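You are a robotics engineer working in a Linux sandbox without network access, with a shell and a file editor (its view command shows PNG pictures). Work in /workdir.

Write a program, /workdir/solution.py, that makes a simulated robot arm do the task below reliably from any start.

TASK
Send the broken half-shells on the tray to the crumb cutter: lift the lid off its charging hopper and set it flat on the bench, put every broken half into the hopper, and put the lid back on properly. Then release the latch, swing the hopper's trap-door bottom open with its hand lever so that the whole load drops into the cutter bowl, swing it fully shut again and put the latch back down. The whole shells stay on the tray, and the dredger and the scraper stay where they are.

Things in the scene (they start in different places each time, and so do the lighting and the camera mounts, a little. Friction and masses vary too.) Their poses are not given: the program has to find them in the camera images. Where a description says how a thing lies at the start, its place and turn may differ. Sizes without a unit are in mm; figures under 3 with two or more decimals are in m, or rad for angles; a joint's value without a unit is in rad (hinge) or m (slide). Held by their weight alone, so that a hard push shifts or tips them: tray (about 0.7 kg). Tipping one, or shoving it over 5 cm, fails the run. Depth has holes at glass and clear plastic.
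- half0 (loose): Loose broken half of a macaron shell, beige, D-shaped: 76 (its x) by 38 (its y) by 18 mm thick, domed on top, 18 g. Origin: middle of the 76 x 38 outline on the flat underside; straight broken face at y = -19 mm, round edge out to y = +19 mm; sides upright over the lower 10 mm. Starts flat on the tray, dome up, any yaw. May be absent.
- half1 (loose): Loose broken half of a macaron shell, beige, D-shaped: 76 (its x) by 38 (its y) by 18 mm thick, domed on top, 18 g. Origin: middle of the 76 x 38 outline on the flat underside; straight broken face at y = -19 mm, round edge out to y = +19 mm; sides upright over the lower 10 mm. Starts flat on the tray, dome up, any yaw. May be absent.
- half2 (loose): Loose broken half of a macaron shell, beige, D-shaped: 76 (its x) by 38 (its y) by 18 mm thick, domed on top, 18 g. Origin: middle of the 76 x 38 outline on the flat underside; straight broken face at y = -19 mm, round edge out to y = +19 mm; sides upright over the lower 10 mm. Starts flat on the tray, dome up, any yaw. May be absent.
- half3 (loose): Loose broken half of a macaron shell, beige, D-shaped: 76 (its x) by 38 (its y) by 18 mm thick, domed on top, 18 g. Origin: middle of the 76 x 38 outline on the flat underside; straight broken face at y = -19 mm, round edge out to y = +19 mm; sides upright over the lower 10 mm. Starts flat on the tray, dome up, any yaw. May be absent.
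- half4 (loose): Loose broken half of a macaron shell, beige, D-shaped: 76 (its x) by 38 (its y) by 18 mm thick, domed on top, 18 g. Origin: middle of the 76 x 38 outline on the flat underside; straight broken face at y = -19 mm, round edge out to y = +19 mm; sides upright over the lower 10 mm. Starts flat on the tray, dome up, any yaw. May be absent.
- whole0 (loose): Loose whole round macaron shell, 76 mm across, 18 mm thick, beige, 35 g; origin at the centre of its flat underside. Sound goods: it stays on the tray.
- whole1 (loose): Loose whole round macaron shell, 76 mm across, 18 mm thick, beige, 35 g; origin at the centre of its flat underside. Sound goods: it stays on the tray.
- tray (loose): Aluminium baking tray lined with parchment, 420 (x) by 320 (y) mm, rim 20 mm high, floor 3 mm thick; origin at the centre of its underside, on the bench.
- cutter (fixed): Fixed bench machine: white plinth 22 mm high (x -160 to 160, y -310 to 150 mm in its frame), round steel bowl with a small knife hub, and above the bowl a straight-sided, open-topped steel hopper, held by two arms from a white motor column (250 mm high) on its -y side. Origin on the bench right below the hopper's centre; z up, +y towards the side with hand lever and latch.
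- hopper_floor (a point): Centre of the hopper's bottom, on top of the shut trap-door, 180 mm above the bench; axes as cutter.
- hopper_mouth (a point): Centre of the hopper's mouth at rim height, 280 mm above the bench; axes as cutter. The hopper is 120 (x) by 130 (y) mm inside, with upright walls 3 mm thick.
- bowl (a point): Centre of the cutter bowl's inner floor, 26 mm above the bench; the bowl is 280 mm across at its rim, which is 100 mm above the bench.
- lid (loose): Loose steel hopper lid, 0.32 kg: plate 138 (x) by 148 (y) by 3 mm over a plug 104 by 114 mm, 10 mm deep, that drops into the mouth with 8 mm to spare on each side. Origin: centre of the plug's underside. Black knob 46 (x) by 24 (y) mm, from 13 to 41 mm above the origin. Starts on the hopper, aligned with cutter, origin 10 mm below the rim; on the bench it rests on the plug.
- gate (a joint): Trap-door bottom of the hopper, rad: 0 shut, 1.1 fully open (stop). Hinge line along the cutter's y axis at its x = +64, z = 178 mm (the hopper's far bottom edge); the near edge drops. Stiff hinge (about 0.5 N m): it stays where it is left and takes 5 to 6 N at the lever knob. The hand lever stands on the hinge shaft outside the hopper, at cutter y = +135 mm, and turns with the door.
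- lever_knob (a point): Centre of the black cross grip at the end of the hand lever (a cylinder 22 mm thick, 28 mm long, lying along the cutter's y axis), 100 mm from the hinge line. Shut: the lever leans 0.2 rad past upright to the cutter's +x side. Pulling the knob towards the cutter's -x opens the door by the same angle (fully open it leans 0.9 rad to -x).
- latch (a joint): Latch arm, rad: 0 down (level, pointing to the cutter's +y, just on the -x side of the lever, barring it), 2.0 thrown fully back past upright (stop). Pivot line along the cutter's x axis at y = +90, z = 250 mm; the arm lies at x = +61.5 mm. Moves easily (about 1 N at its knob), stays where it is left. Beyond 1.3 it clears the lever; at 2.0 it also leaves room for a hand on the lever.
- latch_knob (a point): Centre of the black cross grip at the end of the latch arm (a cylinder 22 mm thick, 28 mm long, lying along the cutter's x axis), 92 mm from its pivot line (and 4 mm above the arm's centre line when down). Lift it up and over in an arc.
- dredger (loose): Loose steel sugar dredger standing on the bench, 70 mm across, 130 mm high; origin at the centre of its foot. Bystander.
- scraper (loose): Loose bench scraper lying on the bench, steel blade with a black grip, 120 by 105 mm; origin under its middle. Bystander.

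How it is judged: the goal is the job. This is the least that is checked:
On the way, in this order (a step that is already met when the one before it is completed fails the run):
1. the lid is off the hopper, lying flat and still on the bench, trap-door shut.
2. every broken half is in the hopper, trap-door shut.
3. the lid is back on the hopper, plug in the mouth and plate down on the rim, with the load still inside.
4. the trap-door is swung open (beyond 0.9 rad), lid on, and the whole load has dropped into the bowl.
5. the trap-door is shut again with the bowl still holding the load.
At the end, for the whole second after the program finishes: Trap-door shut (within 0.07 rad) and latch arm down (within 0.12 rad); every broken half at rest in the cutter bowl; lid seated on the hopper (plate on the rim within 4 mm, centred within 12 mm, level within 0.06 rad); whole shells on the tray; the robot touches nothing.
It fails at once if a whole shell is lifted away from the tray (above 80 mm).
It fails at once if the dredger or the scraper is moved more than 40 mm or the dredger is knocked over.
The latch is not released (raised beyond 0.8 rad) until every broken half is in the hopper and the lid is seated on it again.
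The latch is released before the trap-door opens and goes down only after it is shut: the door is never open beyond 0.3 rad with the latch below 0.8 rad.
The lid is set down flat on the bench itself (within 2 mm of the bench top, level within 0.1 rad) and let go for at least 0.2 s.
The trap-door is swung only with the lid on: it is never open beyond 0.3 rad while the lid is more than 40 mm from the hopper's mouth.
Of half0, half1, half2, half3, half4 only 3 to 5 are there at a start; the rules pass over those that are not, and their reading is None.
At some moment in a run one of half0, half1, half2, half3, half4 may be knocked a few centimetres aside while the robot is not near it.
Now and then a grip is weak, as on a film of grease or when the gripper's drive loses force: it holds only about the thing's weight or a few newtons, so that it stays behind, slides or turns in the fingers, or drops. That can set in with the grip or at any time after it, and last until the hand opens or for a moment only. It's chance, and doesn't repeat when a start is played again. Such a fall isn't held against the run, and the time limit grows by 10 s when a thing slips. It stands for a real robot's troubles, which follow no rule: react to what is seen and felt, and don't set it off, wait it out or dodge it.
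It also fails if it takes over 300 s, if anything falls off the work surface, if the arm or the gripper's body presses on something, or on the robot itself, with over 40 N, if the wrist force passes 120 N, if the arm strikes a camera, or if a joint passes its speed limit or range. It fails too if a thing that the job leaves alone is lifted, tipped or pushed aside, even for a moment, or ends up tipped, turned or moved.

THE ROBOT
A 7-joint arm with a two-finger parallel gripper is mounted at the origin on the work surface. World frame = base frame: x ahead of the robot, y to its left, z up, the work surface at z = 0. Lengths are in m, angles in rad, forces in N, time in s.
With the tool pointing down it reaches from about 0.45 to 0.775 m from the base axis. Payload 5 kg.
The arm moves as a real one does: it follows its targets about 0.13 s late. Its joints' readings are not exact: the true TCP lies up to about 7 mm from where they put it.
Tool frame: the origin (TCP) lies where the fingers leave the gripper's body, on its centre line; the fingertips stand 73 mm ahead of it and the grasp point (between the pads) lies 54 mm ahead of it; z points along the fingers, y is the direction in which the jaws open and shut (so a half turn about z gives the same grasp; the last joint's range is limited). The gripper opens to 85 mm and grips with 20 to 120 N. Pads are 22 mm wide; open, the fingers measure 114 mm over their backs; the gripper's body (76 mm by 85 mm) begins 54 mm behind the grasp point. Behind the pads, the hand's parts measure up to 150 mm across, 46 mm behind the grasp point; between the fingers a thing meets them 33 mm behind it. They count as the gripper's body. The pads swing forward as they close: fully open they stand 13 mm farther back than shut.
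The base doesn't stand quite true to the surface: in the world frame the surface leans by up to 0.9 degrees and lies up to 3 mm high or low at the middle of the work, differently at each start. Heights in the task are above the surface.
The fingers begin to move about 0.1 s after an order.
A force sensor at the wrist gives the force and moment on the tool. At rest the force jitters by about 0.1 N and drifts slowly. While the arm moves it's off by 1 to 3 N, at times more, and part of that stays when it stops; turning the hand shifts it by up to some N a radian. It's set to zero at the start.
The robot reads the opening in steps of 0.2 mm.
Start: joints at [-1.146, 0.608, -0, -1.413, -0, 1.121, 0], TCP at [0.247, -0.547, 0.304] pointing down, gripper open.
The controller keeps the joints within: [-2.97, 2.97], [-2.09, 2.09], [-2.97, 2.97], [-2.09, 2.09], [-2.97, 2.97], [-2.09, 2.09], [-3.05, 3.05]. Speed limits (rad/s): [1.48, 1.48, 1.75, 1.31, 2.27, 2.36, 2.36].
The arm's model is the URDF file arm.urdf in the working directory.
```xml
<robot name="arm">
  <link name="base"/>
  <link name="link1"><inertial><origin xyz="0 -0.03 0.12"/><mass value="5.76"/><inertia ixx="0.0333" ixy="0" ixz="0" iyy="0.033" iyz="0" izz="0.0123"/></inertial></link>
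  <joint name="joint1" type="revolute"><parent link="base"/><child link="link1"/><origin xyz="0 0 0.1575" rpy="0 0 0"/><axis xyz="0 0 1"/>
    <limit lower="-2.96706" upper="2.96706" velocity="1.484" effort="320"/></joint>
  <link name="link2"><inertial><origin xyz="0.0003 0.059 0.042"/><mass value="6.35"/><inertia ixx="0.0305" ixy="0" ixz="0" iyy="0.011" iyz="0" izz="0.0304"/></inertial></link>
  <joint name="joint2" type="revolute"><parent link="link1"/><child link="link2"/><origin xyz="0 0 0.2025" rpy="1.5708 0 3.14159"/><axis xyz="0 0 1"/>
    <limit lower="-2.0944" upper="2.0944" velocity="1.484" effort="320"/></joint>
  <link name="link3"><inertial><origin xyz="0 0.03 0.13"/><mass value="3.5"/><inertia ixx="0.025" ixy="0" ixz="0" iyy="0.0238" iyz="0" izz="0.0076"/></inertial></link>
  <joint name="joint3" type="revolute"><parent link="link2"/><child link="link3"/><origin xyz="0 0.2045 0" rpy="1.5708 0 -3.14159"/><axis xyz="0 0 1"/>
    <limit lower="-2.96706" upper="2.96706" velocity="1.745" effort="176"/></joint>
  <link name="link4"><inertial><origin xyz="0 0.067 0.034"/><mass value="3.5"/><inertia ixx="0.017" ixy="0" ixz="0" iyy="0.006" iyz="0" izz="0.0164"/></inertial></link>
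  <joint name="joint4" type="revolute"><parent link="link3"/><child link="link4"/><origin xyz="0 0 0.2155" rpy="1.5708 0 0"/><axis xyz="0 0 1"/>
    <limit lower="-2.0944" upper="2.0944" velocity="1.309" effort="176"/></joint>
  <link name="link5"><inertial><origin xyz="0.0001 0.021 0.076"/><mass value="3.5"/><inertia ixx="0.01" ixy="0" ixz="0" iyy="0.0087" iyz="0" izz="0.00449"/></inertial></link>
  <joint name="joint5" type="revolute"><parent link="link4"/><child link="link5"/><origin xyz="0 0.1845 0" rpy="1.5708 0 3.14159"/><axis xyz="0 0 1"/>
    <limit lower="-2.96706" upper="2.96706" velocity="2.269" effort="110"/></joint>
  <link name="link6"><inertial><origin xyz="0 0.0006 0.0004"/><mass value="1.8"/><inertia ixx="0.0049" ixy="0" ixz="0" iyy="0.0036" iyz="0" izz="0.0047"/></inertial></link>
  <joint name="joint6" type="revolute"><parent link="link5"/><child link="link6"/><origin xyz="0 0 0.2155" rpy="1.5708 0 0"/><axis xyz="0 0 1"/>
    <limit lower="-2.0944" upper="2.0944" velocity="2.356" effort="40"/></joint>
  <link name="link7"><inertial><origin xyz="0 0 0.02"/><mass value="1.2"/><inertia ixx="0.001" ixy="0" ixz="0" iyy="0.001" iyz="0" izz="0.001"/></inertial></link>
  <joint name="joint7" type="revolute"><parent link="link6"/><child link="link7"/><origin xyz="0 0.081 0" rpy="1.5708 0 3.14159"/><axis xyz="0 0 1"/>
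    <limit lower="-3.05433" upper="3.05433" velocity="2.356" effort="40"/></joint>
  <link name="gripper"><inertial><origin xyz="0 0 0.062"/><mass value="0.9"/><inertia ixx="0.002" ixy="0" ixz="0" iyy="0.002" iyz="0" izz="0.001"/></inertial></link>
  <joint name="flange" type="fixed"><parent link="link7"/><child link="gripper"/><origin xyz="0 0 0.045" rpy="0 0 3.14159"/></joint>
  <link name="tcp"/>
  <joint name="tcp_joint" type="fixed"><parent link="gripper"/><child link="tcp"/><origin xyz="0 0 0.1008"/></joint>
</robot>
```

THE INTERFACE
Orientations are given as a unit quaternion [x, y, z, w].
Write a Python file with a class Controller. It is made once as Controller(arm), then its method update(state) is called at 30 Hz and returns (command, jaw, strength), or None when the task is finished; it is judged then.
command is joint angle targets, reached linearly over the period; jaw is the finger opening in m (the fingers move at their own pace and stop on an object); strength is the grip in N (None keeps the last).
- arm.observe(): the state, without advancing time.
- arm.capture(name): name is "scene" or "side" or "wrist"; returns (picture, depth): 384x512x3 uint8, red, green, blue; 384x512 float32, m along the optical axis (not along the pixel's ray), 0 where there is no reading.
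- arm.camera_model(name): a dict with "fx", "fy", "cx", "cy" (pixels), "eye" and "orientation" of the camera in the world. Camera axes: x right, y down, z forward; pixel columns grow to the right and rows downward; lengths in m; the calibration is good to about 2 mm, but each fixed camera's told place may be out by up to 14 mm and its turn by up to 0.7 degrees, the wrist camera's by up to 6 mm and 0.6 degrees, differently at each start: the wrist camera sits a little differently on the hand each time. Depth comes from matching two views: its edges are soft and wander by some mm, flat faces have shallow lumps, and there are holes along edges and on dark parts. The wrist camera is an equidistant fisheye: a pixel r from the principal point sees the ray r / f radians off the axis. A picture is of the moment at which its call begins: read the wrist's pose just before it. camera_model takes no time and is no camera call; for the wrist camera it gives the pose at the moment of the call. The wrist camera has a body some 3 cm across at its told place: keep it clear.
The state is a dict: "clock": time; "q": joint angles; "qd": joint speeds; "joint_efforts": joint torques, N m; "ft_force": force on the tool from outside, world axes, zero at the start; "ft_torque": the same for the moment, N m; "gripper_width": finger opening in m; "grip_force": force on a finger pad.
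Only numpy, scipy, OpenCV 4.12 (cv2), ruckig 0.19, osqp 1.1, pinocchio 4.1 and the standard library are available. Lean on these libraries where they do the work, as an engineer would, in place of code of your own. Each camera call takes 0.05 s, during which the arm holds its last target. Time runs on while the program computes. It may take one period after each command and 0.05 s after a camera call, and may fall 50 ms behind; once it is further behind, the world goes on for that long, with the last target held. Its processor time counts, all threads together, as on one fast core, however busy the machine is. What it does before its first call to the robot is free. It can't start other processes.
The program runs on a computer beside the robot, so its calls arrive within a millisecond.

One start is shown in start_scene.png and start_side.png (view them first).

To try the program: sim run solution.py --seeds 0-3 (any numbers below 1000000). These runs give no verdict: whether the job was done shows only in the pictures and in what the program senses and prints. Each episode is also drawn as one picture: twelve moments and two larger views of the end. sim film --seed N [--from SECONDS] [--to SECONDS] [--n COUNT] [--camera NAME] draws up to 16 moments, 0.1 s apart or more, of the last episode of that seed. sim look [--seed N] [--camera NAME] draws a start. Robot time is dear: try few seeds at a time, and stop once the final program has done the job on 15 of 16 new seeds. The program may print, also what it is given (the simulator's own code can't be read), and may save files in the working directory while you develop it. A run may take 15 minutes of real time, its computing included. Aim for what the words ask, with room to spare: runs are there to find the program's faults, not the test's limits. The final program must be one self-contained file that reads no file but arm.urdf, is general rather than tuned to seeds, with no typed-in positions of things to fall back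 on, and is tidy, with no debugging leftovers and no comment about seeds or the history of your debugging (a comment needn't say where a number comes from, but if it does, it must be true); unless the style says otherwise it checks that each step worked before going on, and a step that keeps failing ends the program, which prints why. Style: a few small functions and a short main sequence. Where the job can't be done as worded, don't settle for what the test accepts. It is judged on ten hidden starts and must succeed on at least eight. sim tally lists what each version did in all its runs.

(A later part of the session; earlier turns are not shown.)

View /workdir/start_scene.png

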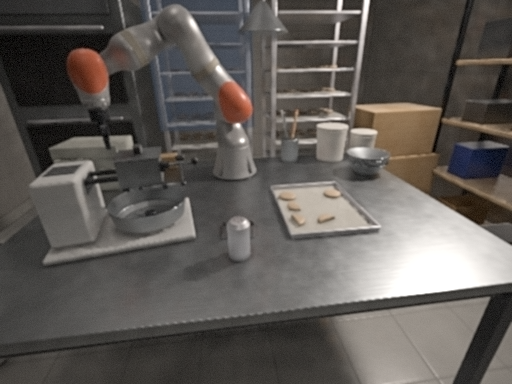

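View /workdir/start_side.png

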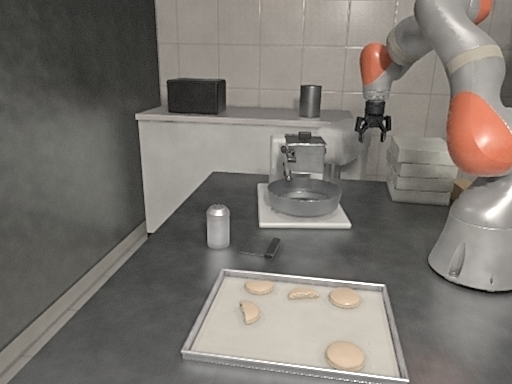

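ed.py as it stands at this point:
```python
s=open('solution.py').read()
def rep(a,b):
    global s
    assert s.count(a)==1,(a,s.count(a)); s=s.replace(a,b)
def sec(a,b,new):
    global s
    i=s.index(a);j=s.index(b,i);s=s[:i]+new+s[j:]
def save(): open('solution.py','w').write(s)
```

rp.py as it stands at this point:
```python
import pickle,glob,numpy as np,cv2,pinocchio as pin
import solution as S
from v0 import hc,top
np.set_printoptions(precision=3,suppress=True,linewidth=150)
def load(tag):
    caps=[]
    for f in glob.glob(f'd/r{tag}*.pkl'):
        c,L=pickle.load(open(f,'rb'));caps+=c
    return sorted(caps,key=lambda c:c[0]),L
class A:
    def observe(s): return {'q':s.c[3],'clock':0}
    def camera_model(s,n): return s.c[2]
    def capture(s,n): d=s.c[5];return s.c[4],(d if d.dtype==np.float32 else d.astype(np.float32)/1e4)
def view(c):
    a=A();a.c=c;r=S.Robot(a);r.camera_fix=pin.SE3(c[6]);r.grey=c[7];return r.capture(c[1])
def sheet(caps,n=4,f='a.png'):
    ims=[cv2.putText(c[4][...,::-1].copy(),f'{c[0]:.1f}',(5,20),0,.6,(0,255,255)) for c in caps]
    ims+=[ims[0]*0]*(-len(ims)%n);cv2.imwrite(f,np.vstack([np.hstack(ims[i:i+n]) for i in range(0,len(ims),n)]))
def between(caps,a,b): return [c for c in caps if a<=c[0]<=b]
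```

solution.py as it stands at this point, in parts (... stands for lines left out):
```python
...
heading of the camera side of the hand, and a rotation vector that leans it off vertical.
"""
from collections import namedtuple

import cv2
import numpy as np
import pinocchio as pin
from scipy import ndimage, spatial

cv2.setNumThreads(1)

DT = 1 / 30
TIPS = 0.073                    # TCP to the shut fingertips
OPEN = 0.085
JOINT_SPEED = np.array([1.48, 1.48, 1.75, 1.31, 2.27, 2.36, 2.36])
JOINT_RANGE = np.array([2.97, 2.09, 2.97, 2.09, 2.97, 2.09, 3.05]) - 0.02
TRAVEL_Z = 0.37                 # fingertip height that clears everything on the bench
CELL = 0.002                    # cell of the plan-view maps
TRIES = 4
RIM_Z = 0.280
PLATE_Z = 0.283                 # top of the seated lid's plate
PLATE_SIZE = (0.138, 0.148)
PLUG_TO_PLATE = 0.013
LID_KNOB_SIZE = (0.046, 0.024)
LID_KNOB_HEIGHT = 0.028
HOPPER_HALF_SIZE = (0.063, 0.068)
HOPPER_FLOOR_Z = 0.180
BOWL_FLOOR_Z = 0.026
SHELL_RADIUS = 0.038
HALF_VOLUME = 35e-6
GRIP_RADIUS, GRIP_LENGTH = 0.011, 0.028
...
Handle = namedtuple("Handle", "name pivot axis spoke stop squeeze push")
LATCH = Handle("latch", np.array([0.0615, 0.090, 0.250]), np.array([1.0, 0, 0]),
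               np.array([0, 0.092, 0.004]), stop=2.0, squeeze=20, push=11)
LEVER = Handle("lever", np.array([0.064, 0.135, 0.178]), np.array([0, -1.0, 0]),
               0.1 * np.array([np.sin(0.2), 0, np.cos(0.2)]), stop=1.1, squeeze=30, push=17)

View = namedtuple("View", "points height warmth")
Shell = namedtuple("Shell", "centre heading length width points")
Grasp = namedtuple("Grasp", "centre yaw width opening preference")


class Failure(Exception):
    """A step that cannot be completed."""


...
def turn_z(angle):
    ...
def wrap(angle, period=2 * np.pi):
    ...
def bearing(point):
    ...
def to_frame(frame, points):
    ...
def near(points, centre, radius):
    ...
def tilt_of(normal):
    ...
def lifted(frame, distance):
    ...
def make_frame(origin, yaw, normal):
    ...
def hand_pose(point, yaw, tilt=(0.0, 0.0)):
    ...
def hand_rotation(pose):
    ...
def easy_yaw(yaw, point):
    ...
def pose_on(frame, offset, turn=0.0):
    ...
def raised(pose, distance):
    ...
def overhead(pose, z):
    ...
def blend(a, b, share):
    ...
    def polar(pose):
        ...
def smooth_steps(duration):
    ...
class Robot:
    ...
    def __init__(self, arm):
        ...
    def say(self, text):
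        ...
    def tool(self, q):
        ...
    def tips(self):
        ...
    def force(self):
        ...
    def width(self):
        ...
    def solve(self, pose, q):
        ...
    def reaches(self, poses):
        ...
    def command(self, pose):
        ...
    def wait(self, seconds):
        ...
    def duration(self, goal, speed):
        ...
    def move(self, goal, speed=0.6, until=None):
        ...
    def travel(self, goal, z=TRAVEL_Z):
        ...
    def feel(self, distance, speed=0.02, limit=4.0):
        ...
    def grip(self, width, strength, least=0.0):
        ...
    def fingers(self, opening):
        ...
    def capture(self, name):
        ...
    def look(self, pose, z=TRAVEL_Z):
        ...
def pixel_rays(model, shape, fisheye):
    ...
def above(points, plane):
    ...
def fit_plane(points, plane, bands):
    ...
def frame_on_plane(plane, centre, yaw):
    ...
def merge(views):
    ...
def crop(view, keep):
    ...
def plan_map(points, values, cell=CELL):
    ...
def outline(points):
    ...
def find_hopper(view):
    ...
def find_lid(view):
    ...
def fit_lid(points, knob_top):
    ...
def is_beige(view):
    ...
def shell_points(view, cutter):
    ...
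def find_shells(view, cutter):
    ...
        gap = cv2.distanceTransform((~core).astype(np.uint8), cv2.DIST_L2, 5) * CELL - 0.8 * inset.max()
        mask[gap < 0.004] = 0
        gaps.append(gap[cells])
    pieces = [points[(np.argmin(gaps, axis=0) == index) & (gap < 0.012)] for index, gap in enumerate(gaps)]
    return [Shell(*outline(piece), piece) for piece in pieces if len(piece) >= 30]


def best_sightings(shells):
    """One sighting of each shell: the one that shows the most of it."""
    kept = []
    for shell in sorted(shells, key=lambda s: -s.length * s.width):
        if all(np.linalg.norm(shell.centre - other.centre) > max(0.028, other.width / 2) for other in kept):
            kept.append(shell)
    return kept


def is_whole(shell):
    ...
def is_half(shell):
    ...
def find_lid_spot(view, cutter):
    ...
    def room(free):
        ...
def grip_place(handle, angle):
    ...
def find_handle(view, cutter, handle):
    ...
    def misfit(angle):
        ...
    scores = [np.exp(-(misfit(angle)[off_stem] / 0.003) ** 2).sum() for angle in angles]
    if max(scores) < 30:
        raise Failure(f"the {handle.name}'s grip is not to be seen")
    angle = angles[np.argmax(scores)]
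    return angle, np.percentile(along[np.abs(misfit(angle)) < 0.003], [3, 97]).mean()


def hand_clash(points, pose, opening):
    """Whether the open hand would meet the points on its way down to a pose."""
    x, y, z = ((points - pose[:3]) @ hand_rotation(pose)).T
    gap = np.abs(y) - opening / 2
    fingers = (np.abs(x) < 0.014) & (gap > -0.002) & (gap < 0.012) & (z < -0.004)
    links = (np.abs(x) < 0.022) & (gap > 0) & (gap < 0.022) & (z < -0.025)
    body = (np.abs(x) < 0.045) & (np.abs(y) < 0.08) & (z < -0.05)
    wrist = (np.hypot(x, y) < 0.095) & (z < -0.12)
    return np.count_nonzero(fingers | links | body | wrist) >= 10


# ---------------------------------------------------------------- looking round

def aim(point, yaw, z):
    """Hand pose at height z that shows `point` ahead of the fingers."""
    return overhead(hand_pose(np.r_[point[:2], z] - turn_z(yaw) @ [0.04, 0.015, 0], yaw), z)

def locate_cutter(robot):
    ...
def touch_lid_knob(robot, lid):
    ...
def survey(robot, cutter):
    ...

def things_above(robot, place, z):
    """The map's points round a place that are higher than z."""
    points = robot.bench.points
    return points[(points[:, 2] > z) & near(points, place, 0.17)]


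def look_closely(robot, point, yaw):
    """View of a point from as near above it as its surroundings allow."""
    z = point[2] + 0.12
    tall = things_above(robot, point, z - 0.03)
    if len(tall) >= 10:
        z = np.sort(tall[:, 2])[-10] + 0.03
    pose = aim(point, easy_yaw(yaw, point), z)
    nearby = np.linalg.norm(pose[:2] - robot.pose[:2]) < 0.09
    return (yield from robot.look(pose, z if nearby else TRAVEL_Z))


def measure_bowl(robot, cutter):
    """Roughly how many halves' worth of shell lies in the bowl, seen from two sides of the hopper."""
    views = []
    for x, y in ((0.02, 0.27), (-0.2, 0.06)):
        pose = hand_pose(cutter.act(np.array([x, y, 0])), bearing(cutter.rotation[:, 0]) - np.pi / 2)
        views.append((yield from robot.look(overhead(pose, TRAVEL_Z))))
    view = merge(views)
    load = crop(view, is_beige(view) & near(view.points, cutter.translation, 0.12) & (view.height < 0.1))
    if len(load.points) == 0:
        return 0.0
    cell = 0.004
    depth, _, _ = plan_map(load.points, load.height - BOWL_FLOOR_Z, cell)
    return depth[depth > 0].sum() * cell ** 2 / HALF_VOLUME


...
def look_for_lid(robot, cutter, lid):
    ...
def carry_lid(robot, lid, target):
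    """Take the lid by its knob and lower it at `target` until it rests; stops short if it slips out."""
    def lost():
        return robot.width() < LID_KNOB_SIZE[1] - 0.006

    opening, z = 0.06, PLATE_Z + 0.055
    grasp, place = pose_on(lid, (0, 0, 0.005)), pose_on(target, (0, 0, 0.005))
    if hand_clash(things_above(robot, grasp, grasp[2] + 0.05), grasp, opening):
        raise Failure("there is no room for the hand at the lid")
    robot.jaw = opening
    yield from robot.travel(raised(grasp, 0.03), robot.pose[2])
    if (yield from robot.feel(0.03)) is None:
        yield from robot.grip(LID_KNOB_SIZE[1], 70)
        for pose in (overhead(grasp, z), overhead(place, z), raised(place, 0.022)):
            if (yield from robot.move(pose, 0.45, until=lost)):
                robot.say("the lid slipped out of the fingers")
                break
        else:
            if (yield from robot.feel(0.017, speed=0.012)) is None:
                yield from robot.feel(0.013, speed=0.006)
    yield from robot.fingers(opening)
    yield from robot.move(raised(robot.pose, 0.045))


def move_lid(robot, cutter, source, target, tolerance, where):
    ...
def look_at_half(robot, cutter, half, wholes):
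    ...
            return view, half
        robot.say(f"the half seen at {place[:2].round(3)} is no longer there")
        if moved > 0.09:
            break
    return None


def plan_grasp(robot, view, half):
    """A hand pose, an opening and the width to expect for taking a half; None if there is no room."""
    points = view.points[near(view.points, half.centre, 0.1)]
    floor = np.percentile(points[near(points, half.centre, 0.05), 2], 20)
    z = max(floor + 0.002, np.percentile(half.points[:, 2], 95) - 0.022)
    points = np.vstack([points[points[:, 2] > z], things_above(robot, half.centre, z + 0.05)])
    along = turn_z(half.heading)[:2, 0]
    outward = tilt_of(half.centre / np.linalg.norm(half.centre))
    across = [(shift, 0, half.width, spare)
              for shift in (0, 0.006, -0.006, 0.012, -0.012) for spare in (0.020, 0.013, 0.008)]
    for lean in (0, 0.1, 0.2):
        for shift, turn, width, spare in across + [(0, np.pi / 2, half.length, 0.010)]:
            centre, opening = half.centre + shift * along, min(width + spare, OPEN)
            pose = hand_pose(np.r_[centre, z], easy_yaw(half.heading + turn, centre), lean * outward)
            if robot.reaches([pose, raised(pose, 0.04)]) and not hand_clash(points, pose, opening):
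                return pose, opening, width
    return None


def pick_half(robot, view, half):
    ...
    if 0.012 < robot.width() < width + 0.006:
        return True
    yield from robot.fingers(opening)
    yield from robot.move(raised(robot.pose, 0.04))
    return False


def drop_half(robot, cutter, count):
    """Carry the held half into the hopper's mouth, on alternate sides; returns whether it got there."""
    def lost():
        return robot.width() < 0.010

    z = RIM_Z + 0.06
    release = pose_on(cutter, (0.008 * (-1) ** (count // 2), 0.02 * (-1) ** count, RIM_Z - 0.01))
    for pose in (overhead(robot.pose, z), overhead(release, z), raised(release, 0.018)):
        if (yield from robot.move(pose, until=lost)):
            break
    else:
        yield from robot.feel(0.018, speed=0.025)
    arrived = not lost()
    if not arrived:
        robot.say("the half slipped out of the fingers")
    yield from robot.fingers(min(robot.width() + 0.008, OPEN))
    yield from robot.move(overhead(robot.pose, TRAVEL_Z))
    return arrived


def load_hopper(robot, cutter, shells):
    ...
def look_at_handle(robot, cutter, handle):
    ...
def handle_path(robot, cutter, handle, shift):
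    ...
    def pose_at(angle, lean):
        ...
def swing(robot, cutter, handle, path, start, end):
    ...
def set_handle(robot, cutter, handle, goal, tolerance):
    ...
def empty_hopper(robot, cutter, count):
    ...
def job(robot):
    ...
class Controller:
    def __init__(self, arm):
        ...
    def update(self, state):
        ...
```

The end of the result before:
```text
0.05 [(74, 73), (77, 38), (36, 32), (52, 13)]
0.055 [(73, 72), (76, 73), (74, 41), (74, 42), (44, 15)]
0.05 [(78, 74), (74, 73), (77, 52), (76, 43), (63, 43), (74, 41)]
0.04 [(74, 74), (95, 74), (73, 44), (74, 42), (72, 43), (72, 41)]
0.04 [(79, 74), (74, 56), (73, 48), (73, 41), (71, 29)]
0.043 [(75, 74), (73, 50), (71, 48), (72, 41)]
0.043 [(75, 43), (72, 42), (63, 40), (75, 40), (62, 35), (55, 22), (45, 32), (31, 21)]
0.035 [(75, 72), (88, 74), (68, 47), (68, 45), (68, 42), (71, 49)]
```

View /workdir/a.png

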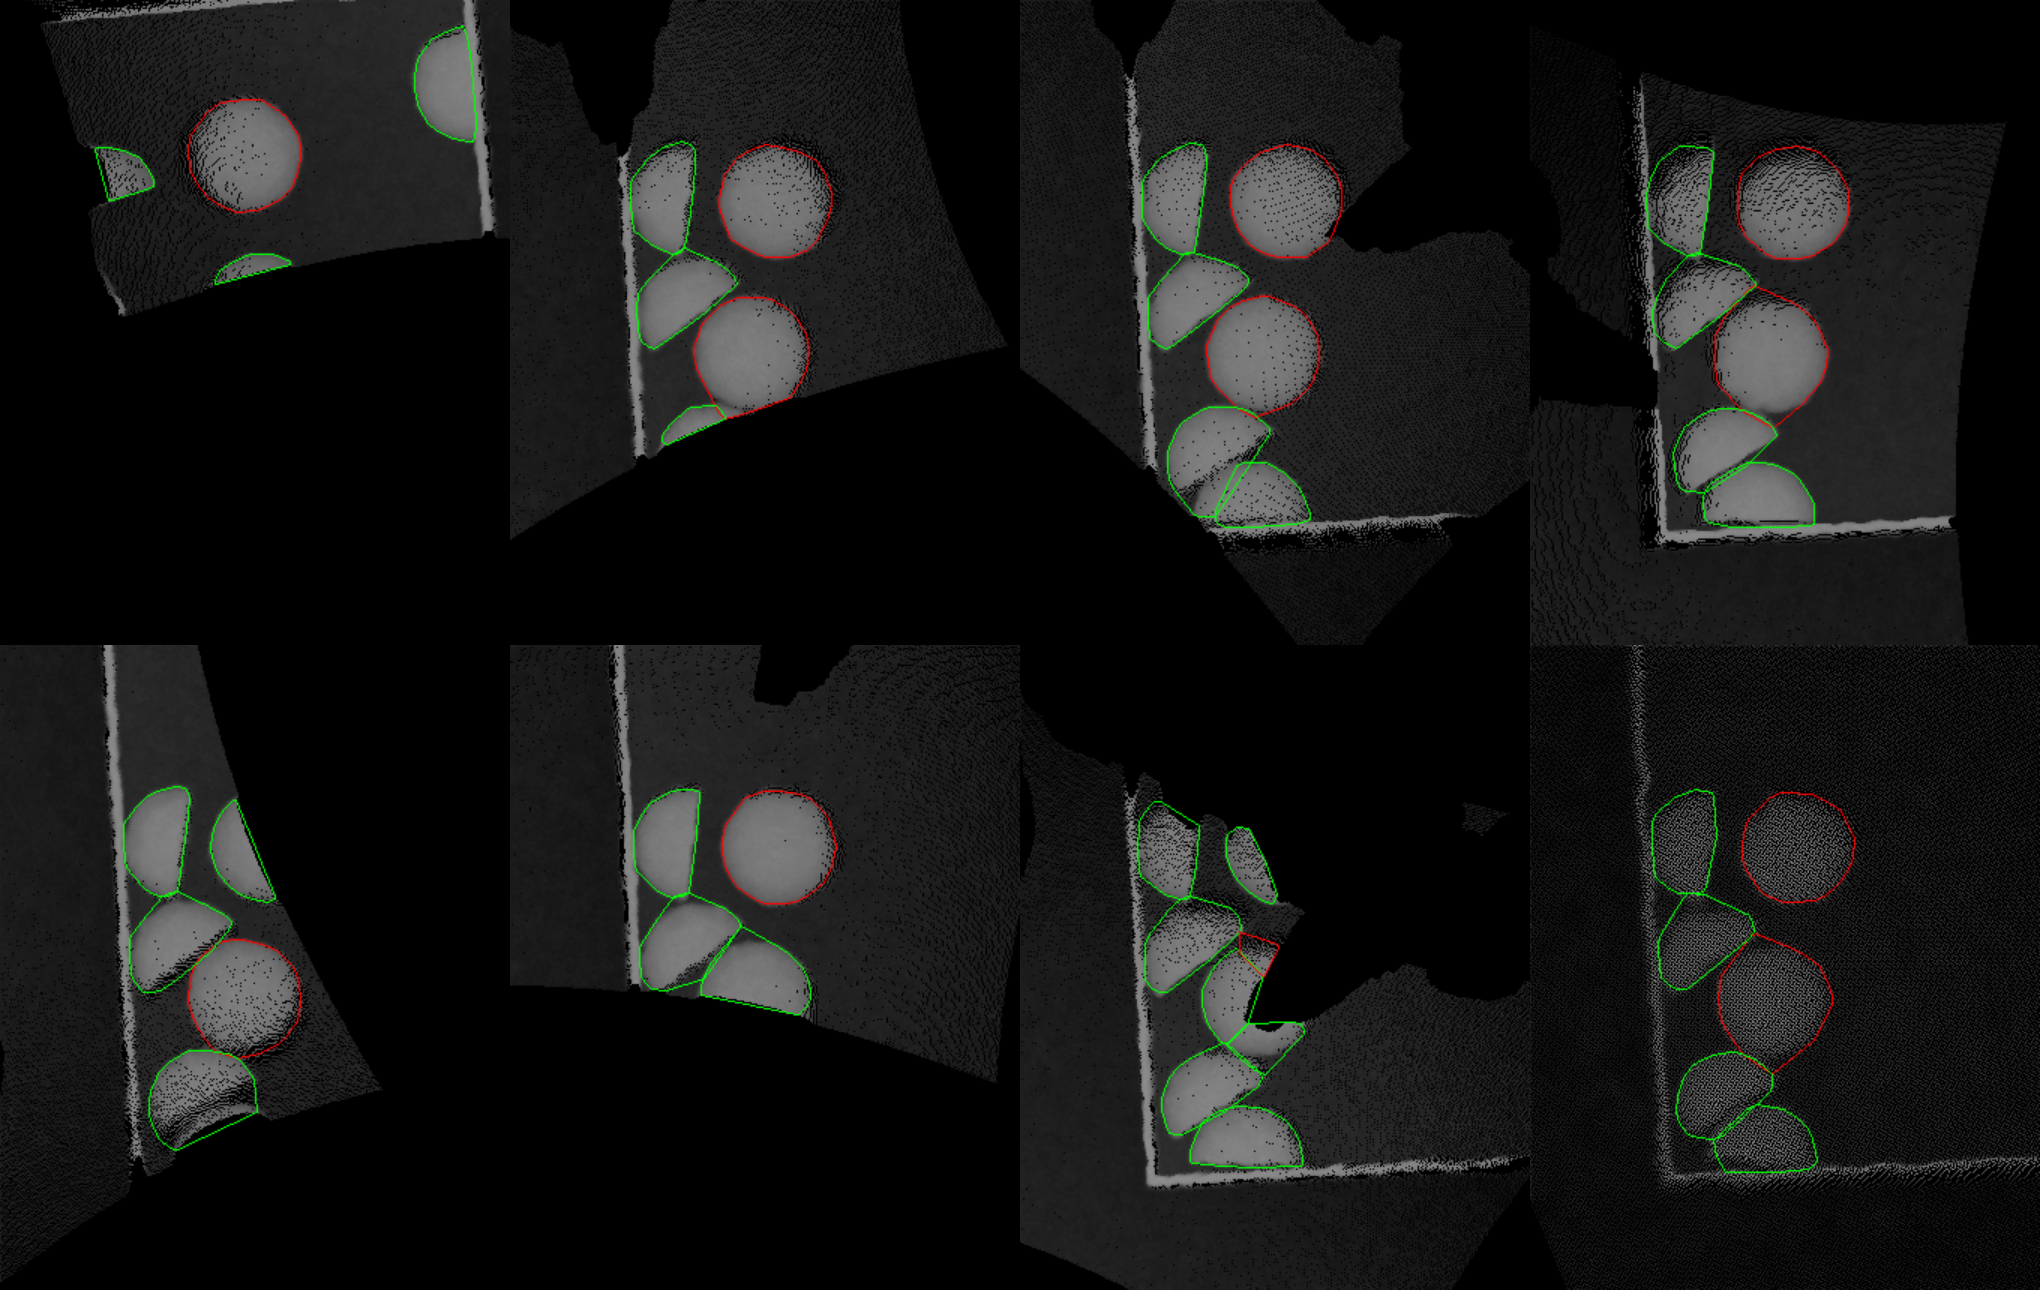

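```bash
cd /workdir; python3 - <<'E'
from ed import *
rep("from scipy import ndimage, spatial\n","from scipy import ndimage, optimize, spatial\n")
rep('"centre yaw width opening preference"','"centre yaw width opening merit"')
rep('''def best_sightings(''','''def outside_half(points, centre, heading):
    """Plan-view distance from the outline of a half lying flat, round edge to the left of its heading."""
    x, y = ((points[:, :2] - centre) @ turn_z(heading)[:2, :2] + (0, SHELL_RADIUS / 2)).T
    return np.maximum(np.hypot(x, y) - SHELL_RADIUS, -y)


def fit_flat_half(half):
    """The sighting sharpened by fitting the known D shape to its edge; None if it is not lying flat."""
    grid, _, corner = plan_map(half.points, half.points[:, 2], 0.001)
    mask = cv2.morphologyEx(np.isfinite(grid).astype(np.uint8), cv2.MORPH_CLOSE, np.ones((5, 5)))
    contours, _ = cv2.findContours(mask, cv2.RETR_EXTERNAL, cv2.CHAIN_APPROX_NONE)
    edge = corner + 0.001 * max(contours, key=len)[:, 0, ::-1]
    fits = [optimize.least_squares(lambda p: outside_half(edge, p[:2], p[2]), np.r_[half.centre, half.heading + turn],
                                   loss="cauchy", f_scale=0.0015, x_scale=(1, 1, 30), gtol=None)
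            for turn in (0, np.pi)]
    fit = min(fits, key=lambda f: f.cost)
    if np.percentile(np.abs(fit.fun), 70) > 0.003:
        return None
    return Shell(fit.x[:2], fit.x[2], 2 * SHELL_RADIUS, SHELL_RADIUS, half.points)


def best_sightings(''')
rep('''def hand_clash(points, pose, opening):
    """Whether the open hand would meet the points on its way down to a pose."""
    x, y, z = ((points - pose[:3]) @ hand_rotation(pose)).T
    gap = np.abs(y) - opening / 2
    fingers = (np.abs(x) < 0.014) & (gap > -0.002) & (gap < 0.012) & (z < -0.004)
    links = (np.abs(x) < 0.022) & (gap > 0) & (gap < 0.022) & (z < -0.025)
    body = (np.abs(x) < 0.045) & (np.abs(y) < 0.08) & (z < -0.05)
    wrist = (np.hypot(x, y) < 0.095) & (z < -0.12)
    return np.count_nonzero(fingers | links | body | wrist) >= 10


''','')
rep('''def look_closely(''','''def has_room(robot, pose):
    """Whether the hand's body and the wrist clear the mapped things on their way down to a pose."""
    x, y, z = ((things_above(robot, pose, pose[2] + 0.04) - pose[:3]) @ hand_rotation(pose)).T
    body = (np.abs(x) < 0.045) & (np.abs(y) < 0.08) & (z < -0.05)
    wrist = (np.hypot(x, y) < 0.095) & (z < -0.12)
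    return np.count_nonzero(body | wrist) < 10


def look_closely(''')
rep("if hand_clash(things_above(robot, grasp, grasp[2] + 0.05), grasp, opening):","if not has_room(robot, grasp):")
rep('''    for x, y in ((0.02, 0.27), (-0.2, 0.06)):
        pose = hand_pose(cutter.act(np.array([x, y, 0])), bearing(cutter.rotation[:, 0]) - np.pi / 2)
''','''    for x, y, turn in ((-0.04, 0.2, 0), (-0.2, 0.04, -np.pi / 2)):
        pose = hand_pose(cutter.act(np.array([x, y, 0])), bearing(cutter.rotation[:, 0]) + turn)
''')
sec('def plan_grasp(','def drop_half','''def tips_setback(opening):
    """How much farther back the fingertips stand at this opening than when shut."""
    return 0.0572 - np.sqrt(0.0575 ** 2 - (opening / 2 - 0.0055) ** 2)


def grasps_across(half):
    along = turn_z(half.heading)[:2, 0]
    for shift in np.arange(-0.015, 0.016, 0.003):
        for spare in (0.020, 0.014, 0.009):
            yield Grasp(half.centre + shift * along, half.heading, half.width, half.width + spare,
                        merit=0.1 * (spare - abs(shift)))


def grasps_along(half):
    """Grasps on a flat half from one corner to the round edge opposite it."""
    axes = turn_z(half.heading)[:2, :2]
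    for skew in np.radians(np.arange(-30, 31, 5)):
        side = 1 if skew >= 0 else -1
        corner = SHELL_RADIUS * np.array([-side * np.cos(skew), abs(np.sin(skew))])
        width = SHELL_RADIUS + abs(corner[0])
        for shift in np.arange(corner[1] - 0.002, 0.0195, 0.002):
            middle = turn_z(skew)[:2, :2] @ [(corner[0] + side * SHELL_RADIUS) / 2, shift] - (0, SHELL_RADIUS / 2)
            yield Grasp(half.centre + axes @ middle, half.heading + skew + np.pi / 2, width, min(width + 0.012, OPEN),
                        merit=-0.002 - 0.002 * abs(skew) - 0.05 * abs(shift - 0.008))


def jaw_clearance(obstacles, grasp):
    """Plan-view distance from the obstacles to the strip that the fingers stand in and close over."""
    local = (obstacles - grasp.centre) @ turn_z(grasp.yaw)[:2, :2]
    distance = (np.abs(local) - (0.011, grasp.opening / 2 + 0.010)).max(axis=1)
    return np.partition(distance, 4)[4] if len(distance) > 4 else np.inf


def size_up(view, half):
    """A half's best outline, its possible grasps, the height it lies at and what stands round it."""
    points = view.points[near(view.points, half.centre, 0.11)]
    floor = np.percentile(points[near(points, half.centre, 0.045), 2], 20)
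    floor = max(floor, np.percentile(half.points[:, 2], 95) - 0.024)
    points = points[points[:, 2] > floor + 0.009, :2]
    flat = fit_flat_half(half)
    if flat is not None:
        obstacles = points[outside_half(points, flat.centre, flat.heading) > 0.003]
        return flat, [*grasps_across(flat), *grasps_along(flat)], floor, obstacles
    local = np.abs((points - half.centre) @ turn_z(half.heading)[:2, :2])
    obstacles = points[(local - (half.length / 2, half.width / 2)).max(axis=1) > 0.003]
    return half, list(grasps_across(half)), floor, obstacles


def choose_grasp(robot, grasps, floor, obstacles):
    """The best grasp with nothing else between or under the fingers, and its hand pose; or None."""
    rated = [(min(jaw_clearance(obstacles, grasp), 0.007), grasp) for grasp in grasps]
    for clearance, grasp in sorted(rated, key=lambda r: -r[0] - r[1].merit):
        point = np.r_[grasp.centre, floor + 0.003 - tips_setback(grasp.width)]
        outward = tilt_of(grasp.centre / np.linalg.norm(grasp.centre))
        for lean in (0, 0.1, 0.2) if clearance > 0.002 else ():
            pose = hand_pose(point, easy_yaw(grasp.yaw, point), lean * outward)
            if robot.reaches([pose, raised(pose, 0.04)]) and has_room(robot, pose):
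                return grasp, pose
    return None


def drag_half(robot, half, obstacles):
    """Press the shut fingertips lightly on a hemmed-in half and slide it into the open."""
    tree = spatial.cKDTree(obstacles)
    own = half.points[::10, :2]

    def freedom(way):
        return sum(np.percentile(tree.query(own + step * way)[0], 2) for step in (0.01, 0.02, 0.03))

    way = max((turn_z(angle)[:2, 0] for angle in np.radians(np.arange(0, 360, 15))), key=freedom)
    top = np.r_[own.mean(axis=0), np.percentile(half.points[:, 2], 80)]
    pose = hand_pose(top, easy_yaw(half.heading + np.pi / 2, top))
    if not (robot.reaches([pose]) and has_room(robot, pose)):
        return
    robot.jaw = 0.0
    yield from robot.travel(raised(pose, 0.008), robot.pose[2])
    yield from robot.wait(0.3)
    rest = robot.force()
    if (yield from robot.feel(0.014, speed=0.006, limit=3)) is not None:
        for tick in range(75):
            force = robot.force() - rest
            if np.linalg.norm(force) > 20:
                break
            velocity = np.r_[0.015 * way * (tick > 15), 0.0002 * (force[2] - 4)]
            robot.command(robot.pose + np.r_[velocity * DT, 0, 0, 0])
            yield
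    yield from robot.move(raised(robot.pose, 0.03))


def pick_half(robot, view, half):
    """Grip a half, or else make room round it for the next try; returns whether it is held."""
    half, grasps, floor, obstacles = size_up(view, half)
    choice = choose_grasp(robot, grasps, floor, obstacles)
    if choice is not None:
        grasp, pose = choice
        lengthwise = grasp.width > 0.06
        robot.jaw = grasp.opening
        yield from robot.travel(raised(pose, 0.022 - tips_setback(grasp.opening)), robot.pose[2])
        yield from robot.feel(0.022 - tips_setback(grasp.opening))
        yield from robot.grip(grasp.width, 30, least=grasp.width - 0.008 if lengthwise else 0.0)
        robot.say(f"half at {half.centre.round(3)}: gripped {'along' if lengthwise else 'across'} it "
                  f"at {1000 * robot.width():.1f} mm")
        least, most = (grasp.width - 0.006, 2 * SHELL_RADIUS) if lengthwise else (0.012, SHELL_RADIUS)
        if least < robot.width() < most + 0.0005:
            robot.jaw = 0.0
            return True
        yield from robot.fingers(grasp.opening)
        yield from robot.move(raised(robot.pose, 0.04))
    robot.say(f"no good grip on the half at {half.centre.round(3)}")
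    if len(obstacles) > 0:
        yield from drag_half(robot, half, obstacles)
    return False


''')
rep('''    release = pose_on(cutter, (0.008 * (-1) ** (count // 2), 0.02 * (-1) ** count, RIM_Z - 0.01))
''','''    side = np.clip(0.039 - robot.width() / 2, 0, 0.02) * (-1) ** count
    release = pose_on(cutter, (0.008 * (-1) ** (count // 2), side, RIM_Z - 0.01))
''')
save()
E
cat > t2.py <<'E'
from rp import *
import time,sys
far=pin.SE3(np.eye(3),np.array([.363,-.399,.008]))
caps,L=load('77917');cs=between(caps,47,82)[:8]
for t in ('29477','19693'):
    c2,_=load(t);cs+=between(c2,43,100)[:4]
a=[]
for c in cs:
    v=view(c);sh=S.find_shells(v,far);A_=A();A_.c=c;r=S.Robot(A_);r.bench=v;eye=c[2]['eye']
    o=r.tips()[:2]*.4+eye[:2]*.6-.14
    col=np.repeat(np.clip(v.height*5000+30,0,160).astype(np.uint8)[:,None],3,1);P=v.points
    im=top(P,col,np.ones(len(P),bool),o[0],o[0]+.2801,o[1],o[1]+.2801,.001);im=cv2.resize(cv2.dilate(im,np.ones((2,2))),None,fx=1.8,fy=1.8)
    px=lambda q:((q-o)*1800).astype(np.int32)[:,::-1].copy()
    for s in sh:
        if not S.is_half(s) or np.linalg.norm(s.centre-o-.14)>.09: continue
        t=time.time();h,g,fl,ob=S.size_up(v,s);ch=S.choose_grasp(r,g,fl,ob)
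        print(c[0],round(time.time()-t,3),len(g),fl.round(4),(h.centre-s.centre).round(4),ch and (round(ch[0].width,3),round(S.jaw_clearance(ob,ch[0]),4)),'best across',round(max(S.jaw_clearance(ob,k) for k in S.grasps_across(h)),4))
        th=np.linspace(0,np.pi,20);D=np.c_[np.cos(th),np.sin(th)-.5]*.038@S.turn_z(h.heading)[:2,:2].T+h.centre
        cv2.polylines(im,[px(D)],True,(0,255,0) if h.width==.038 else (0,0,255))
        if ch:
            k=ch[0]
            for sg in(1,-1): cv2.polylines(im,[px(np.array([[-.011,0],[.011,0],[.011,.01],[-.011,.01]])*[1,sg]@S.turn_z(k.yaw)[:2,:2].T+sg*k.opening/2*S.turn_z(k.yaw)[:2,1]+k.centre)],True,(0,255,255))
    a.append(im)
cv2.imwrite('a.png',np.vstack([np.hstack(a[i:i+4]) for i in range(0,16,4)]))
E
python3 t2.py
```

View /workdir/a.png

```text
47.75 0.048 112 0.0061 [0. 0.] (np.float64(0.076), np.float64(0.0059)) best across -0.009
48.5333 0.055 112 0.006 [ 0.001 -0.   ] (np.float64(0.076), np.float64(0.0053)) best across -0.0099
61.5833 0.134 112 0.0064 [-0.002  0.   ] None best across -0.0043
65.1333 0.168 112 0.0063 [0.    0.001] None best across -0.0039
65.1333 0.138 112 0.0059 [0.001 0.   ] None best across -0.0093
70.3167 0.135 112 0.0059 [-0.001 -0.002] None best across -0.0072
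70.3167 0.104 112 0.0054 [-0.001  0.001] None best across -0.0098
75.5 0.094 112 0.0062 [0. 0.] None best across -0.0095
78.35 0.126 112 0.0076 [-0.004 -0.002] (np.float64(0.075), np.float64(0.0034)) best across -0.004
78.35 0.12 112 0.0062 [ 0.001 -0.   ] None best across -0.0096
81.8917 0.084 112 0.0063 [-0.001 -0.002] None best across -0.0067
81.8917 0.058 112 0.0059 [-0.001 -0.001] None best across -0.0086
45.7583 0.059 112 0.0103 [-0.  0.] (0.038, np.float64(0.0083)) best across 0.0143
45.7583 0.049 112 0.0104 [-0.001  0.   ] (0.038, np.float64(0.0152)) best across 0.0245
57.7417 0.073 112 0.0096 [0.    0.001] (0.038, np.float64(0.0142)) best across 0.0189
69.8583 0.057 112 0.0103 [ 0.    -0.001] (0.038, np.float64(0.0223)) best across 0.0346
81.5083 0.04 112 0.01 [ 0. -0.] (0.038, np.float64(0.0359)) best across 0.0414
46.2083 0.068 112 0.0111 [ 0.001 -0.   ] (0.038, np.float64(0.0186)) best across 0.0229
58.525 0.059 112 0.0121 [-0. -0.] (0.038, np.float64(0.0299)) best across 0.0411
71.2083 0.08 112 0.0107 [0.    0.001] (0.038, np.float64(0.0345)) best across 0.0435
79.9917 0.045 112 0.0131 [-0. -0.] (0.038, np.float64(0.0373)) best across 0.0504
```

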